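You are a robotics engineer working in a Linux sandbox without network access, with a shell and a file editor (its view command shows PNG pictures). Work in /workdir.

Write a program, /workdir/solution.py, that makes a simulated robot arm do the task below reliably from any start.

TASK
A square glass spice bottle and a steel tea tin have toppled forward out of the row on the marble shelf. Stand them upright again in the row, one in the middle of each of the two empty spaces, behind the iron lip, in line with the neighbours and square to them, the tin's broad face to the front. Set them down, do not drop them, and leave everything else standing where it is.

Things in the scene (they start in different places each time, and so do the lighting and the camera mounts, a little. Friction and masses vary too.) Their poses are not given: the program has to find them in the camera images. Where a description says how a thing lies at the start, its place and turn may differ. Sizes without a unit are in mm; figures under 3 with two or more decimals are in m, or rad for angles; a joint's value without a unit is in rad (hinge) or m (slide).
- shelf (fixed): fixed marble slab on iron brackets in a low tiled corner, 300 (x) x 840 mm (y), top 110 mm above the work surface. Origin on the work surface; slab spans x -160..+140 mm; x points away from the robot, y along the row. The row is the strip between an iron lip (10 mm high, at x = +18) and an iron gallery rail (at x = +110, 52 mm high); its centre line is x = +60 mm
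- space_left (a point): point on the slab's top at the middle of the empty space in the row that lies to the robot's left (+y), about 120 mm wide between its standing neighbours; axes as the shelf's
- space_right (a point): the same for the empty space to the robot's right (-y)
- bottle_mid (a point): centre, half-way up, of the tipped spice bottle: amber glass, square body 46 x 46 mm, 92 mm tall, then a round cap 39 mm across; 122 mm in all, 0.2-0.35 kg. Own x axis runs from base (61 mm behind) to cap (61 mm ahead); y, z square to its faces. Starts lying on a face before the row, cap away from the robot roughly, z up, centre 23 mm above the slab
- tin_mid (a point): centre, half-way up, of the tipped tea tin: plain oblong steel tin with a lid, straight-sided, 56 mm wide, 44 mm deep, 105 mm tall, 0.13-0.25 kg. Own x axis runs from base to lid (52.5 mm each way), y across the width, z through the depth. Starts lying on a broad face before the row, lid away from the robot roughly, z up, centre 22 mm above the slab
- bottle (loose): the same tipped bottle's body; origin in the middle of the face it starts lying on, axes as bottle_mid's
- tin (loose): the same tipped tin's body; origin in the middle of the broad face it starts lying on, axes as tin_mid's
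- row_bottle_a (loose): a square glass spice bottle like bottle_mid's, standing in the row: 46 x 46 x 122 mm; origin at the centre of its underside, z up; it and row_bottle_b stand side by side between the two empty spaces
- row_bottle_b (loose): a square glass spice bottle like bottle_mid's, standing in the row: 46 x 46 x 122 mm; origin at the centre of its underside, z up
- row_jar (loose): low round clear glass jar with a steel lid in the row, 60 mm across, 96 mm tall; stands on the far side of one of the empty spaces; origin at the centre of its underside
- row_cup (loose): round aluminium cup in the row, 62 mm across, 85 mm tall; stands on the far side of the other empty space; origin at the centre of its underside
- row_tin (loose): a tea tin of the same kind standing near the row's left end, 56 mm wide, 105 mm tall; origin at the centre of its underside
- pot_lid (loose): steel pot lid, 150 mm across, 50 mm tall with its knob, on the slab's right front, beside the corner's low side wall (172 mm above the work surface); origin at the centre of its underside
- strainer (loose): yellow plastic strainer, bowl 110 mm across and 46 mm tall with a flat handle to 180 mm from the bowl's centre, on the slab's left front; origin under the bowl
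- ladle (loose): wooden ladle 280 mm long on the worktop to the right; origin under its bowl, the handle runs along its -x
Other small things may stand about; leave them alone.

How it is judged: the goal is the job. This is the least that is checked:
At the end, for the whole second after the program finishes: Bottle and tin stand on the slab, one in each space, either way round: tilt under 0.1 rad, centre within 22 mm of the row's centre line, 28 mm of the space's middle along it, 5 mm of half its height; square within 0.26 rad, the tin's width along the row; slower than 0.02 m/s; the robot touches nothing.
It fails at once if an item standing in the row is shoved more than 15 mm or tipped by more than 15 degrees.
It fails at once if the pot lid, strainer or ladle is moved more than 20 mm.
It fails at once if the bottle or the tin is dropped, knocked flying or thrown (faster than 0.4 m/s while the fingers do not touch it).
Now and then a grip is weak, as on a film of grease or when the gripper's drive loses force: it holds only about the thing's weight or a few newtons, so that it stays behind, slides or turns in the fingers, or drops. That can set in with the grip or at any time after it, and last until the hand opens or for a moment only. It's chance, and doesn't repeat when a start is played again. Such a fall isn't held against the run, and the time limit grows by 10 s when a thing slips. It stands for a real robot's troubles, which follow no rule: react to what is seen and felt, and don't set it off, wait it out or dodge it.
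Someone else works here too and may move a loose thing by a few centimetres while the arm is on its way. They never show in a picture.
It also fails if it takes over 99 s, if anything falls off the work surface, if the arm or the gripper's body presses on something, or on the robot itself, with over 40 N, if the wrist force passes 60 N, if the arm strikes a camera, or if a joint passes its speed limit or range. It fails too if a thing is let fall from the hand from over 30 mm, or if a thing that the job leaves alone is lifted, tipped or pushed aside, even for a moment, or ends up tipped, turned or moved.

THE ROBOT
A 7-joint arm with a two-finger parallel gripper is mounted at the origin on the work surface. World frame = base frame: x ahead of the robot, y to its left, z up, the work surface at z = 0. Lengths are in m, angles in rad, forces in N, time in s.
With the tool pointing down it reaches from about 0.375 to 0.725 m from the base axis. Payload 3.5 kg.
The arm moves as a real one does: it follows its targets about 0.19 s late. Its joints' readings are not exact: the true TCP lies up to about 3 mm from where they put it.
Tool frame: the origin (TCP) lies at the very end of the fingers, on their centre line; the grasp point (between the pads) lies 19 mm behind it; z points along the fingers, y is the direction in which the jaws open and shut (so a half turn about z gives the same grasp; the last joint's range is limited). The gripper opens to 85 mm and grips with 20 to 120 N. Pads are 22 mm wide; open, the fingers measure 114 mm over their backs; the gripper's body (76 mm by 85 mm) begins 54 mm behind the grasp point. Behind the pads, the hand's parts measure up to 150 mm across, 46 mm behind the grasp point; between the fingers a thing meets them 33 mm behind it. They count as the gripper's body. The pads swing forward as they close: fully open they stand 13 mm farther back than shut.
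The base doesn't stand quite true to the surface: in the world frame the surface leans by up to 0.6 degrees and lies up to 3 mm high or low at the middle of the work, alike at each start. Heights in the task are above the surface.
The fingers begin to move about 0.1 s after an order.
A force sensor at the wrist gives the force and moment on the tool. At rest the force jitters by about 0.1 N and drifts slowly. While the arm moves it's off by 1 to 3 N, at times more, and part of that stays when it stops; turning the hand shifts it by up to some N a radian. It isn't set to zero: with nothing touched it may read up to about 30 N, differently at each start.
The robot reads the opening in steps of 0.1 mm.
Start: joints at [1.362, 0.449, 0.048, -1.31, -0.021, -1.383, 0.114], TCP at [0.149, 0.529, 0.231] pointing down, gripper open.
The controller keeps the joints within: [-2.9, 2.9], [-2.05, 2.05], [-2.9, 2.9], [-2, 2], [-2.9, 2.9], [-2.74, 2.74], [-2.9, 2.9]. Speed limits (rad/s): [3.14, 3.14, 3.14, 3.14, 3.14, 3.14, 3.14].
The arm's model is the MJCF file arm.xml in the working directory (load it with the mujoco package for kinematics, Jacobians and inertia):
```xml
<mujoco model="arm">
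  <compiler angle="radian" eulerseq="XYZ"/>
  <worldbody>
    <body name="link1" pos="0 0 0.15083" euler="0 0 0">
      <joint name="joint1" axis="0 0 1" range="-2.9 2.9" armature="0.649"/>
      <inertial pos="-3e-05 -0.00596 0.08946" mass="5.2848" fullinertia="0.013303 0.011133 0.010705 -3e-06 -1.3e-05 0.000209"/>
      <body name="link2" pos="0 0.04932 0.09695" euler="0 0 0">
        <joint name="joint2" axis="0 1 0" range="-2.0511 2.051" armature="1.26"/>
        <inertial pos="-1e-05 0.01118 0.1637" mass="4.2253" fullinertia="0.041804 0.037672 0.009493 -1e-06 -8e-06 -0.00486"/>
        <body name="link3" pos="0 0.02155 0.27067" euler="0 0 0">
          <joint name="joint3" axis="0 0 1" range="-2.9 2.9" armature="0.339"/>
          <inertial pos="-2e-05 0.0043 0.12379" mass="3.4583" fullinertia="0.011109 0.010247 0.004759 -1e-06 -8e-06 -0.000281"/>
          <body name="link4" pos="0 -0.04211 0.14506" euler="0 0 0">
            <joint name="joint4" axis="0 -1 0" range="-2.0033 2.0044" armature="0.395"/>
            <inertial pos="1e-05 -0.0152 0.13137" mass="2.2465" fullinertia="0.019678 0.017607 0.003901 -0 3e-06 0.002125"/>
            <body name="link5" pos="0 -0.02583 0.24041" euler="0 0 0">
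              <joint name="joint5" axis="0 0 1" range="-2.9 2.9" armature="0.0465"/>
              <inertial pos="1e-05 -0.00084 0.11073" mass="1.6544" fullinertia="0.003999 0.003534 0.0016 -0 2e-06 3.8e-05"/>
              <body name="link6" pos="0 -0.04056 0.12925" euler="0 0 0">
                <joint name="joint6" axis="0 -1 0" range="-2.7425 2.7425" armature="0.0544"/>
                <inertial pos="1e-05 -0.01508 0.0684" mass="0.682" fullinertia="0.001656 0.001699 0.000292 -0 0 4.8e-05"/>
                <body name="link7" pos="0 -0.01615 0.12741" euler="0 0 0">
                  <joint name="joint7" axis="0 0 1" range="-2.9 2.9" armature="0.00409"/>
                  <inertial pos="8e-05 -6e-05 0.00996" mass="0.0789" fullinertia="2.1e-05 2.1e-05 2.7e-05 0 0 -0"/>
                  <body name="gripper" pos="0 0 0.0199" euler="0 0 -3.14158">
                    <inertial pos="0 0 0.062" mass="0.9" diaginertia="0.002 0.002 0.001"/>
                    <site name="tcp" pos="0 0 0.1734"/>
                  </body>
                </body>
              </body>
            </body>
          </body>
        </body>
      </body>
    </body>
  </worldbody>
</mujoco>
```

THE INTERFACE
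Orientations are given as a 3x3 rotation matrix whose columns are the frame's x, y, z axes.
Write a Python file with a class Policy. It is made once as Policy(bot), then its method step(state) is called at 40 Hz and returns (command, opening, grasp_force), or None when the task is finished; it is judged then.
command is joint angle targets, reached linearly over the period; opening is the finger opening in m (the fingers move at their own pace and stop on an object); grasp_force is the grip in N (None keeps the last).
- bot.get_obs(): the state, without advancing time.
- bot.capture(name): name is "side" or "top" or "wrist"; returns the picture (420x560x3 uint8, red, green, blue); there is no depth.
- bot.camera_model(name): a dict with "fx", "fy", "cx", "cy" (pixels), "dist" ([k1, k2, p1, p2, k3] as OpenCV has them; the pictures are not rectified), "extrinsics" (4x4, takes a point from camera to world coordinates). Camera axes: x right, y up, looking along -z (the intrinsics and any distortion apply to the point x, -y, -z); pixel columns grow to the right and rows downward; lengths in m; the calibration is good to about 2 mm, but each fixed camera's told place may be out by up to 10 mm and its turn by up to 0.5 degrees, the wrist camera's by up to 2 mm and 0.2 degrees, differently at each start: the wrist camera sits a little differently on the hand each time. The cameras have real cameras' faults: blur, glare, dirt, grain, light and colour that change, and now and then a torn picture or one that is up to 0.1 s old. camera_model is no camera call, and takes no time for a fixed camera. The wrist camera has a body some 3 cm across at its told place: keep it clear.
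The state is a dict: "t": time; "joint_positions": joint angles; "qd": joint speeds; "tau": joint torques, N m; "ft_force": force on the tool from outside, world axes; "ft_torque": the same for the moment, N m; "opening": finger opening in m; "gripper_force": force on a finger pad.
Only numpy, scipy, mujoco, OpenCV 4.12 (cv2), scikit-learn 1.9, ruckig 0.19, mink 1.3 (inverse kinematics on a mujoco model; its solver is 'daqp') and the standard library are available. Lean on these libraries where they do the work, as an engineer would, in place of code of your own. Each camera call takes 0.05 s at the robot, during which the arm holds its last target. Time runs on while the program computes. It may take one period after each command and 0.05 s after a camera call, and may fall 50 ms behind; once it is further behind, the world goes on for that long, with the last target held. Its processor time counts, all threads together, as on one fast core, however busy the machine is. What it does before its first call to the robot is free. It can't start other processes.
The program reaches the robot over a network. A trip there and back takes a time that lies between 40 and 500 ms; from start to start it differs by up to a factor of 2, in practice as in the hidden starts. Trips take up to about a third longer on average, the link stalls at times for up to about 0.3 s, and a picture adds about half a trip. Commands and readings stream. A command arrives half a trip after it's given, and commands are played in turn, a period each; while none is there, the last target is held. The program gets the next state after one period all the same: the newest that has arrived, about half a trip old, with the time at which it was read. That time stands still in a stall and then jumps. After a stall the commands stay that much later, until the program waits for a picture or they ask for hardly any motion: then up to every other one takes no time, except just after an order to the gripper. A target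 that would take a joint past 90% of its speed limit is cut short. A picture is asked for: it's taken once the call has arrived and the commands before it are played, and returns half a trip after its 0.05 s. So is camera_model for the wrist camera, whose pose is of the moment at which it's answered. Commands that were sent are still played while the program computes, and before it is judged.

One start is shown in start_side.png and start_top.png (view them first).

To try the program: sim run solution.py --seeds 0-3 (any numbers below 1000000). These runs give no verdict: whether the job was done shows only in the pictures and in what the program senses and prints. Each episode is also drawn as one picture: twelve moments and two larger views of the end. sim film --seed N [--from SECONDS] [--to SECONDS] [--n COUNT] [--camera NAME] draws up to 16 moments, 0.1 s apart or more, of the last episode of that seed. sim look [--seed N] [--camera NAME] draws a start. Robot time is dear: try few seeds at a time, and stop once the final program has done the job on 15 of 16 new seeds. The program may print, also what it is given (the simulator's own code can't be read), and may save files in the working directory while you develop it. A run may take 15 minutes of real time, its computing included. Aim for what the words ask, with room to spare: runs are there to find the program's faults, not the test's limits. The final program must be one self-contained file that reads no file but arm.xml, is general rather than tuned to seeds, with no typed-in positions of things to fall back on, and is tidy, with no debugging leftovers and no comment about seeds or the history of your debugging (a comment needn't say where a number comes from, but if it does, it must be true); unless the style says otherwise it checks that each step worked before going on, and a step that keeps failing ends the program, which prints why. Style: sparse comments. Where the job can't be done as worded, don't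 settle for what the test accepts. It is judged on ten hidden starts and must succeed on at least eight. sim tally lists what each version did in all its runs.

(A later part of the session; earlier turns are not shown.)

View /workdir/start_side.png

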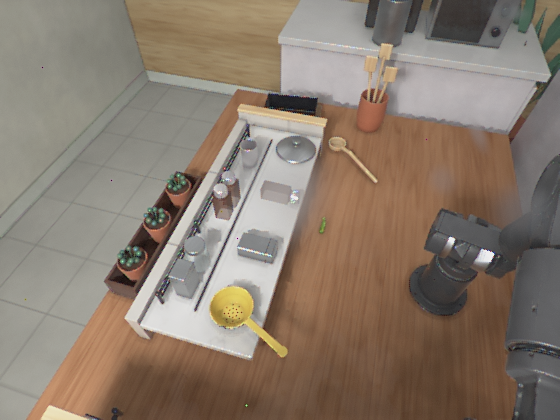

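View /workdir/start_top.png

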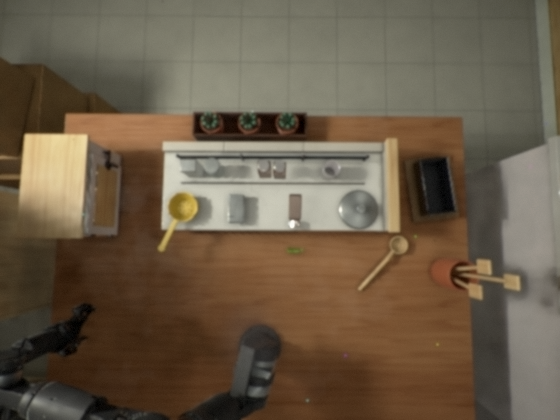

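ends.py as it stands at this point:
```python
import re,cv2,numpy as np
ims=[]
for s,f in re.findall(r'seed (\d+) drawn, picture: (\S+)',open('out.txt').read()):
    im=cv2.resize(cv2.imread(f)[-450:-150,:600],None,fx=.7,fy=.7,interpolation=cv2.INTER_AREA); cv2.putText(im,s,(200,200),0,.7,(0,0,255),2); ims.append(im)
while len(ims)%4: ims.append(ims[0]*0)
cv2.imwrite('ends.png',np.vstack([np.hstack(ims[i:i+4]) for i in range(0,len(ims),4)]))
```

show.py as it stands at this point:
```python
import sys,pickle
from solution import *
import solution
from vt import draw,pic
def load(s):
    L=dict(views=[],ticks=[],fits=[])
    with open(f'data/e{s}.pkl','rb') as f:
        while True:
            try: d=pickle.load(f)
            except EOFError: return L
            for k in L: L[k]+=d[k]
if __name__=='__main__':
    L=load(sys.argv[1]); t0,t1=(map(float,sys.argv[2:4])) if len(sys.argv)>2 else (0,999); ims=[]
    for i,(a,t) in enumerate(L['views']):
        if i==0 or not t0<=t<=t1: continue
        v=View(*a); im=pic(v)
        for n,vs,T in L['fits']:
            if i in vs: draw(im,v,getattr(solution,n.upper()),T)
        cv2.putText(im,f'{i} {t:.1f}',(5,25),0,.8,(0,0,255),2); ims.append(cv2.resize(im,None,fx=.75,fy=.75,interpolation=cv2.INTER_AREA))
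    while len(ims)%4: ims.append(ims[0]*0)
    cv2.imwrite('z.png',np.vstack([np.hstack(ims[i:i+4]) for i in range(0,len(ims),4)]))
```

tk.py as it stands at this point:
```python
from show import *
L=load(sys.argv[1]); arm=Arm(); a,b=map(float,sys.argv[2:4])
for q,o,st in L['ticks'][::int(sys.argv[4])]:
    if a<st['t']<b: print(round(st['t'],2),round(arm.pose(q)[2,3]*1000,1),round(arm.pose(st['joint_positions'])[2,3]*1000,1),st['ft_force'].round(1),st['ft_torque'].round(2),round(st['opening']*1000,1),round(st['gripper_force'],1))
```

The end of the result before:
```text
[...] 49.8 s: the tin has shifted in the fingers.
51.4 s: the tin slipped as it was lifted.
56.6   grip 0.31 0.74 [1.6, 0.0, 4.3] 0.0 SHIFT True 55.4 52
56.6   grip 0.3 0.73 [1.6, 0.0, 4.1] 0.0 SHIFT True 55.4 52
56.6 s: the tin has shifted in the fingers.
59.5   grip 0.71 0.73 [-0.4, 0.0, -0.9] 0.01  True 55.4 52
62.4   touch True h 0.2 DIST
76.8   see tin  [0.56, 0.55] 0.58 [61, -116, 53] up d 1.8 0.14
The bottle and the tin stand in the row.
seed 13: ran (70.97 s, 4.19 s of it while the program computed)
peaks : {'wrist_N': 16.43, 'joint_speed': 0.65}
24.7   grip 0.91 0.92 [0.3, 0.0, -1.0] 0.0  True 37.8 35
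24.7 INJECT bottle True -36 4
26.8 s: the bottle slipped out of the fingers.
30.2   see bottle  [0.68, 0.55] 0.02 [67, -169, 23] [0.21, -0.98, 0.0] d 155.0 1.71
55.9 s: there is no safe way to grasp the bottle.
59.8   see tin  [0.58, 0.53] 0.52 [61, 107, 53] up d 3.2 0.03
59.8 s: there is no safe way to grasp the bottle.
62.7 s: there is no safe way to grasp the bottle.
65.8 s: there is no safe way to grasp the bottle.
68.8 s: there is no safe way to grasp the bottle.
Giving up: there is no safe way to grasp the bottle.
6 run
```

```bash
cd /workdir; for s in 7 10 12 20 11 13; do cp data/e$s.pkl data/e$((5000+s)).pkl; done; python ends.py; python show.py 7 49 59; mv z.png z1.png; python show.py 12 27 57;  python -c "
import cv2,numpy as np
cv2.imwrite('z.png',np.vstack([cv2.imread('ends.png'),cv2.imread('z1.png'),cv2.imread('z.png')[:315],cv2.imread('z.png')[-315:]]))"; python tk.py 7 50 54.4 8;  python tk.py 12 58 59.6 8; echo; python tk.py 13 24.2 27 8
```

View /workdir/z.png

```text
50.2 218.2 218.6 [-2.6 -5.  -1.2] [-0.11  0.08  0.04] 43.5 42.1
50.41 218.1 220.3 [-3.5 -3.1  0.6] [-0.06  0.13  0.04] 43.5 42.1
50.61 218.1 220.8 [-1.4 -2.8  1. ] [-0.08  0.04  0.05] 47.5 0.0
50.81 218.0 221.4 [-1.4 -4.3  5.5] [-0.1   0.22  0.05] 42.7 40.5
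51.0 218.2 220.7 [-12.1  -6.5   0.9] [-0.45  3.14  0.31] 42.2 41.6
51.2 218.1 220.2 [ 3.2 -8.3  4.3] [-0.12 -0.51 -0.06] 42.0 43.4
51.41 218.1 219.5 [ 0.2 -2.4 -2.5] [-0.01  0.    0.03] 42.0 43.5
51.6 218.0 220.3 [-3.3 -4.1 -0.3] [-0.08  0.11  0.05] 42.0 43.5
51.81 217.9 219.3 [-1.4 -4.8 -1.1] [-0.1   0.01  0.05] 42.0 43.6
52.0 217.9 219.1 [-2.3 -5.1  0.4] [-0.12  0.03  0.04] 42.0 43.6
52.2 217.9 218.4 [-2.3 -4.3 -1.5] [-0.1   0.01  0.04] 42.0 43.6
52.4 217.9 218.1 [-2.4 -4.8 -0.6] [-0.11  0.01  0.04] 42.0 43.6
52.6 215.6 218.0 [-2.2 -4.8 -0.5] [-0.11  0.01  0.04] 42.0 43.6
52.81 213.6 217.6 [-2.3 -4.8  0.6] [-0.1  -0.01  0.03] 42.0 43.7
53.0 217.1 216.7 [-1.5 -4.5  2.9] [-0.07 -0.01  0.03] 42.0 43.9
53.2 217.1 215.7 [-1.5 -4.1  4.5] [-0.04  0.05  0.03] 42.0 43.9
53.41 217.1 215.8 [-2.  -4.4  0.6] [-0.11  0.07  0.03] 57.0 0.0
53.61 218.8 216.6 [-2.2 -4.4  0.8] [-0.11  0.07  0.03] 73.0 0.0
53.81 239.6 216.9 [-2.6 -4.2  0.4] [-0.11  0.06  0.03] 74.0 0.0
53.99 262.5 219.7 [-1.9 -4.1 -0.1] [-0.11  0.06  0.04] 74.0 0.0
54.2 267.2 239.8 [-1.9 -3.9  0.4] [-0.11  0.06  0.03] 74.0 0.0
58.12 131.5 131.8 [ 2.7  8.9 -1.5] [-0.35 -0.1   0.12] 68.5 0.0
58.32 131.5 131.6 [ 2.3  9.2 -1.5] [-0.36 -0.1   0.13] 52.5 0.0
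58.51 131.6 131.8 [2.1 8.9 0.6] [-0.41 -0.02  0.11] 46.1 37.8
59.06 145.0 131.8 [2.5 8.7 0.6] [-0.47 -0.04  0.11] 46.1 37.8
59.26 157.5 131.9 [ 3.1  8.5 -1.8] [-0.4  -0.29  0.12] 46.1 37.6
59.46 157.5 145.0 [ 2.8  9.  -3.9] [-0.32 -0.29  0.11] 46.1 37.7

24.25 249.4 248.0 [-1.1 13.8  0.9] [-0.06  0.06 -0.25] 37.8 34.8
24.84 249.5 249.4 [-1.3 13.9  0.7] [-0.07  0.06 -0.25] 37.8 34.8
25.04 249.8 249.5 [-1.2 13.8  0.7] [-0.06  0.07 -0.26] 37.8 34.8
25.24 249.8 251.3 [-1.8 13.5  0.6] [-0.07  0.14 -0.24] 37.8 34.6
25.44 249.7 251.4 [-1.5 12.8  1.4] [-0.07  0.08 -0.21] 37.8 34.7
25.64 249.4 251.5 [-1.5 11.1  0.3] [-0.07  0.03 -0.16] 37.8 34.5
25.83 249.4 251.2 [-0.8 13.   2.1] [-0.08 -0.01 -0.11] 37.8 34.5
26.03 249.4 251.0 [-1.1 12.1  2.6] [-0.1  -0.02 -0.07] 34.7 0.0
26.24 254.7 250.3 [-1.2 12.3  3.2] [-0.09  0.   -0.06] 3.5 0.0
26.44 277.9 249.8 [-1.5 12.2  3.8] [-0.09  0.01 -0.05] 0.0 0.0
26.63 298.0 254.0 [-1.5 12.2  3.1] [-0.09  0.01 -0.06] 0.0 0.0
26.84 300.2 273.6 [-1.4 13.1  3.3] [-0.1   0.01 -0.05] 0.0 0.0
```

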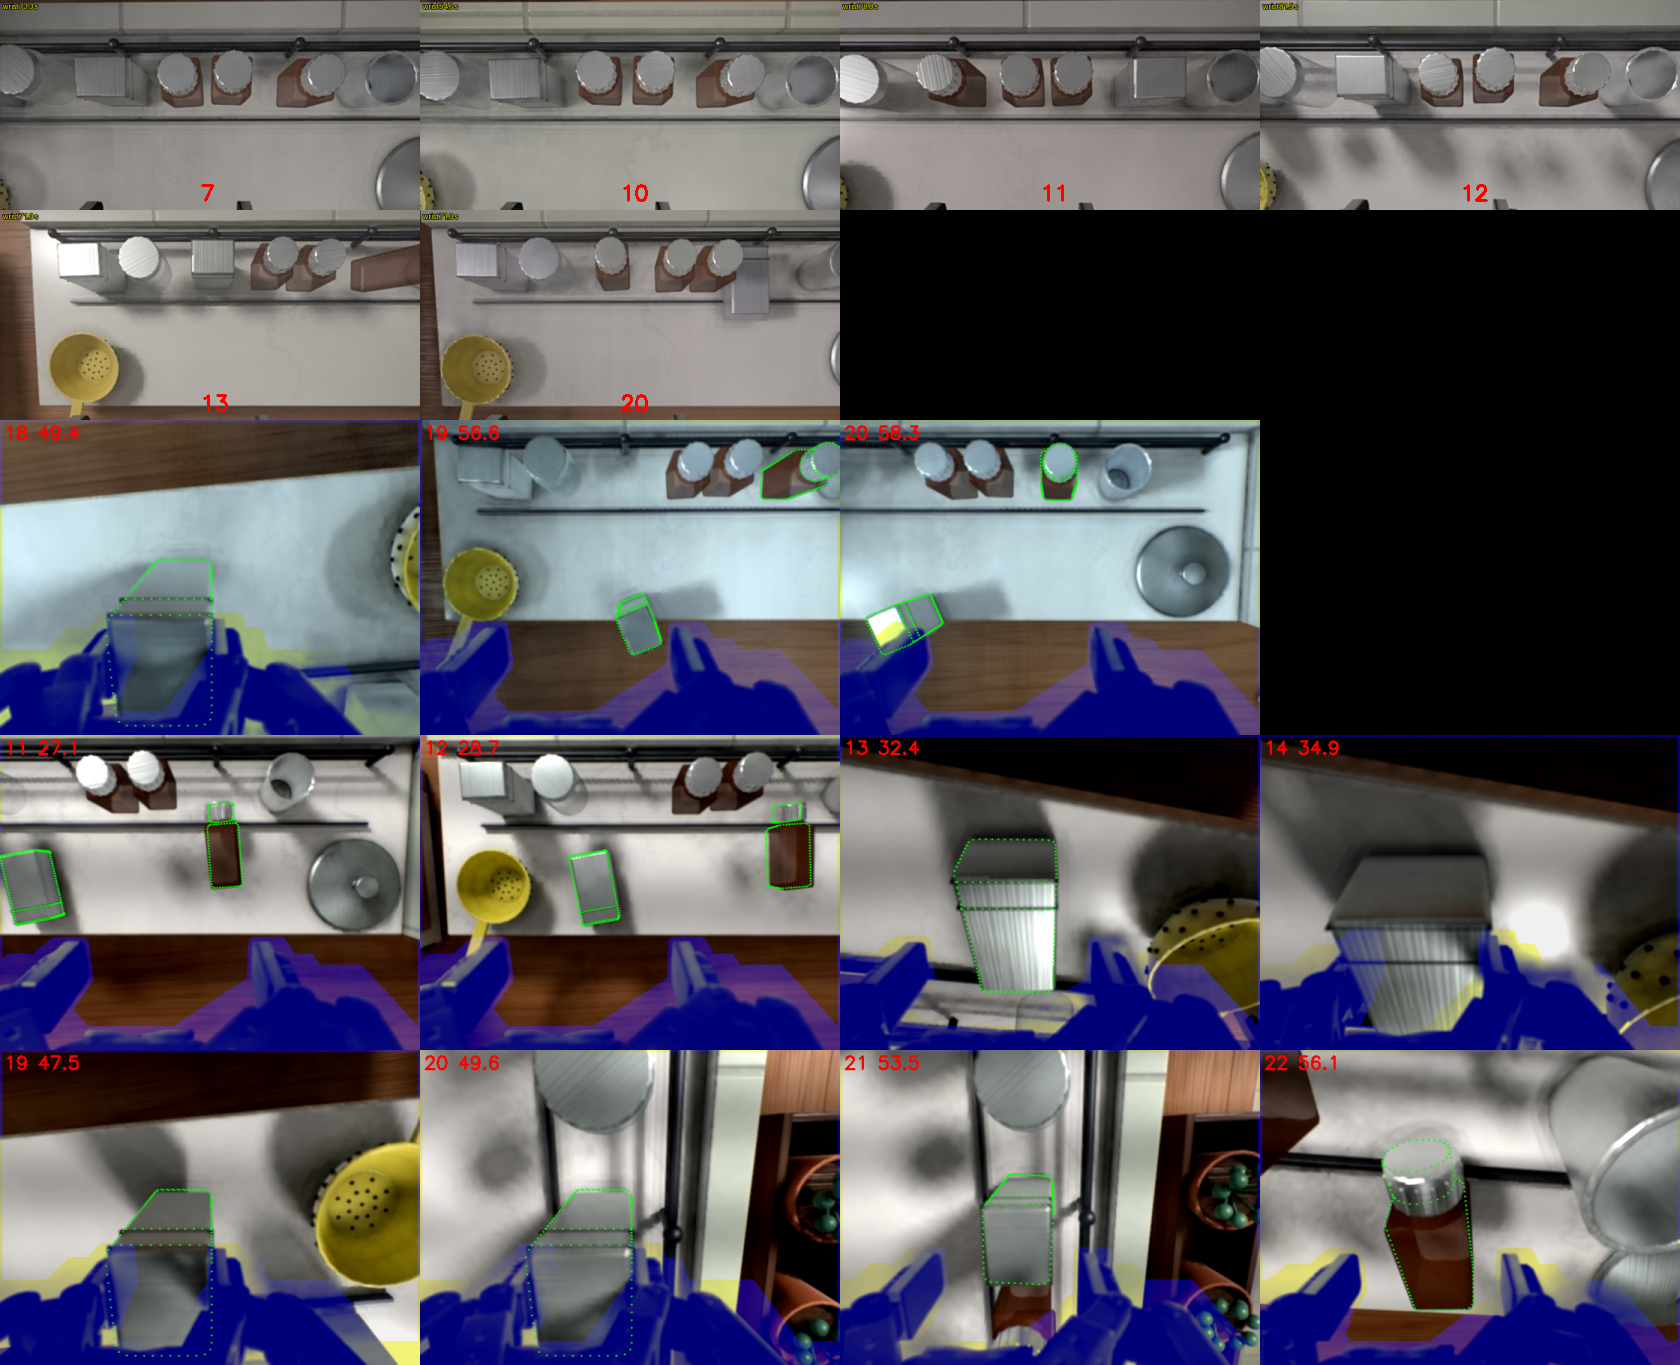

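```bash
cd /workdir; cat > t5.py <<'E'
from show import *
for s in eval(sys.argv[1]):
    T=load(s)['ticks']; g=np.array([t[2]['gripper_force'] for t in T]); t=np.array([x[2]['t'] for x in T]); o=np.array([x[1] for x in T]); F=np.array([x[2]['ft_force'] for x in T]); out=[]
    for i in np.flatnonzero((o[1:]==0)&(o[:-1]>0)):
        j=i+2+np.argmax(o[i+2:]>0); k=i+18; b=np.flatnonzero((abs(g[k:j]-g[k])>4)|(g[k:j]<25))
        if len(b): out.append(f'{t[i]:.0f}s:+{t[k+b[0]]-t[i]:.1f}/{t[j]-t[i]:.1f} end{g[j-8]:.0f}')
    d=np.linalg.norm(F-np.median(F,0),axis=1); print(s,out,'peak',round(d.max()),'at',round(t[d.argmax()],1))
E
python t5.py 2003,2009,3000,3022,4000,4002,4005,4006,4008,5007,5010,5011,5012,5013,5020; awk '/^seed 12/,/^seed 20/' out.txt | grep -E '^ +(5[3-9]|6[0-9]|7[0-9])' 
```

```text
2003 ['59s:+0.6/3.4 end52'] peak 25 at 62.7
2009 ['44s:+1.7/4.5 end44'] peak 17 at 49.0
3000 ['35s:+0.8/4.4 end10'] peak 16 at 27.8
3022 ['22s:+1.2/2.9 end40'] peak 39 at 25.3
4000 [] peak 20 at 25.3
4002 [] peak 17 at 33.3
4005 [] peak 18 at 54.0
4006 [] peak 19 at 53.2
4008 [] peak 21 at 28.3
5007 ['10s:+1.0/7.3 end45', '48s:+2.5/5.0 end44'] peak 28 at 50.9
5010 ['33s:+1.1/7.3 end52', '45s:+2.7/5.1 end43'] peak 21 at 33.0
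5011 ['22s:+3.5/4.4 end0', '48s:+0.9/2.1 end8', '54s:+0.9/7.9 end52'] peak 19 at 74.2
5012 ['9s:+2.0/7.4 end48', '22s:+2.8/3.8 end0'] peak 50 at 24.8
5013 ['22s:+0.5/4.6 end0'] peak 18 at 54.4
5020 ['23s:+3.0/4.1 end0', '35s:+2.3/8.1 end48'] peak 21 at 25.9
    53.5   see tin  [0.5, 0.45] 0.54 [60, 110, 52] up d 0.2 0.05
    53.5 HANDLE bottle (1, 0.38) cost 3.6 open 0.028 goal [-78.0, -120.0]
    56.1   see bottle  [0.75, 0.74] 0.63 [-20, -126, 23] [0.99, 0.11, 0.0] d 5.7 0.08
    60.1   grip 0.54 0.63 [6.7, 0.0, -7.1] 0.12  False 46.1 38
    62.9   grip 0.58 0.67 [3.8, 0.0, -7.0] 0.07  False 46.1 38
    65.7   touch True h 0.6 
    66.9 HANDLE bottle (3,) cost 2.6 open 0.03 goal [60.0, -128.9]
    68.5   see bottle  [0.78, 0.77] 0.77 [-81, -121, 61] up d 2.9 0.02
    76.5   touch True h 0.7 
    79.6   see bottle  [0.83, 0.82] 0.82 [60, -129, 61] up d 0.2 0.04
    79.6   see tin  [0.67, 0.67] 0.67 [60, 106, 52] up d 4.1 0.09
```

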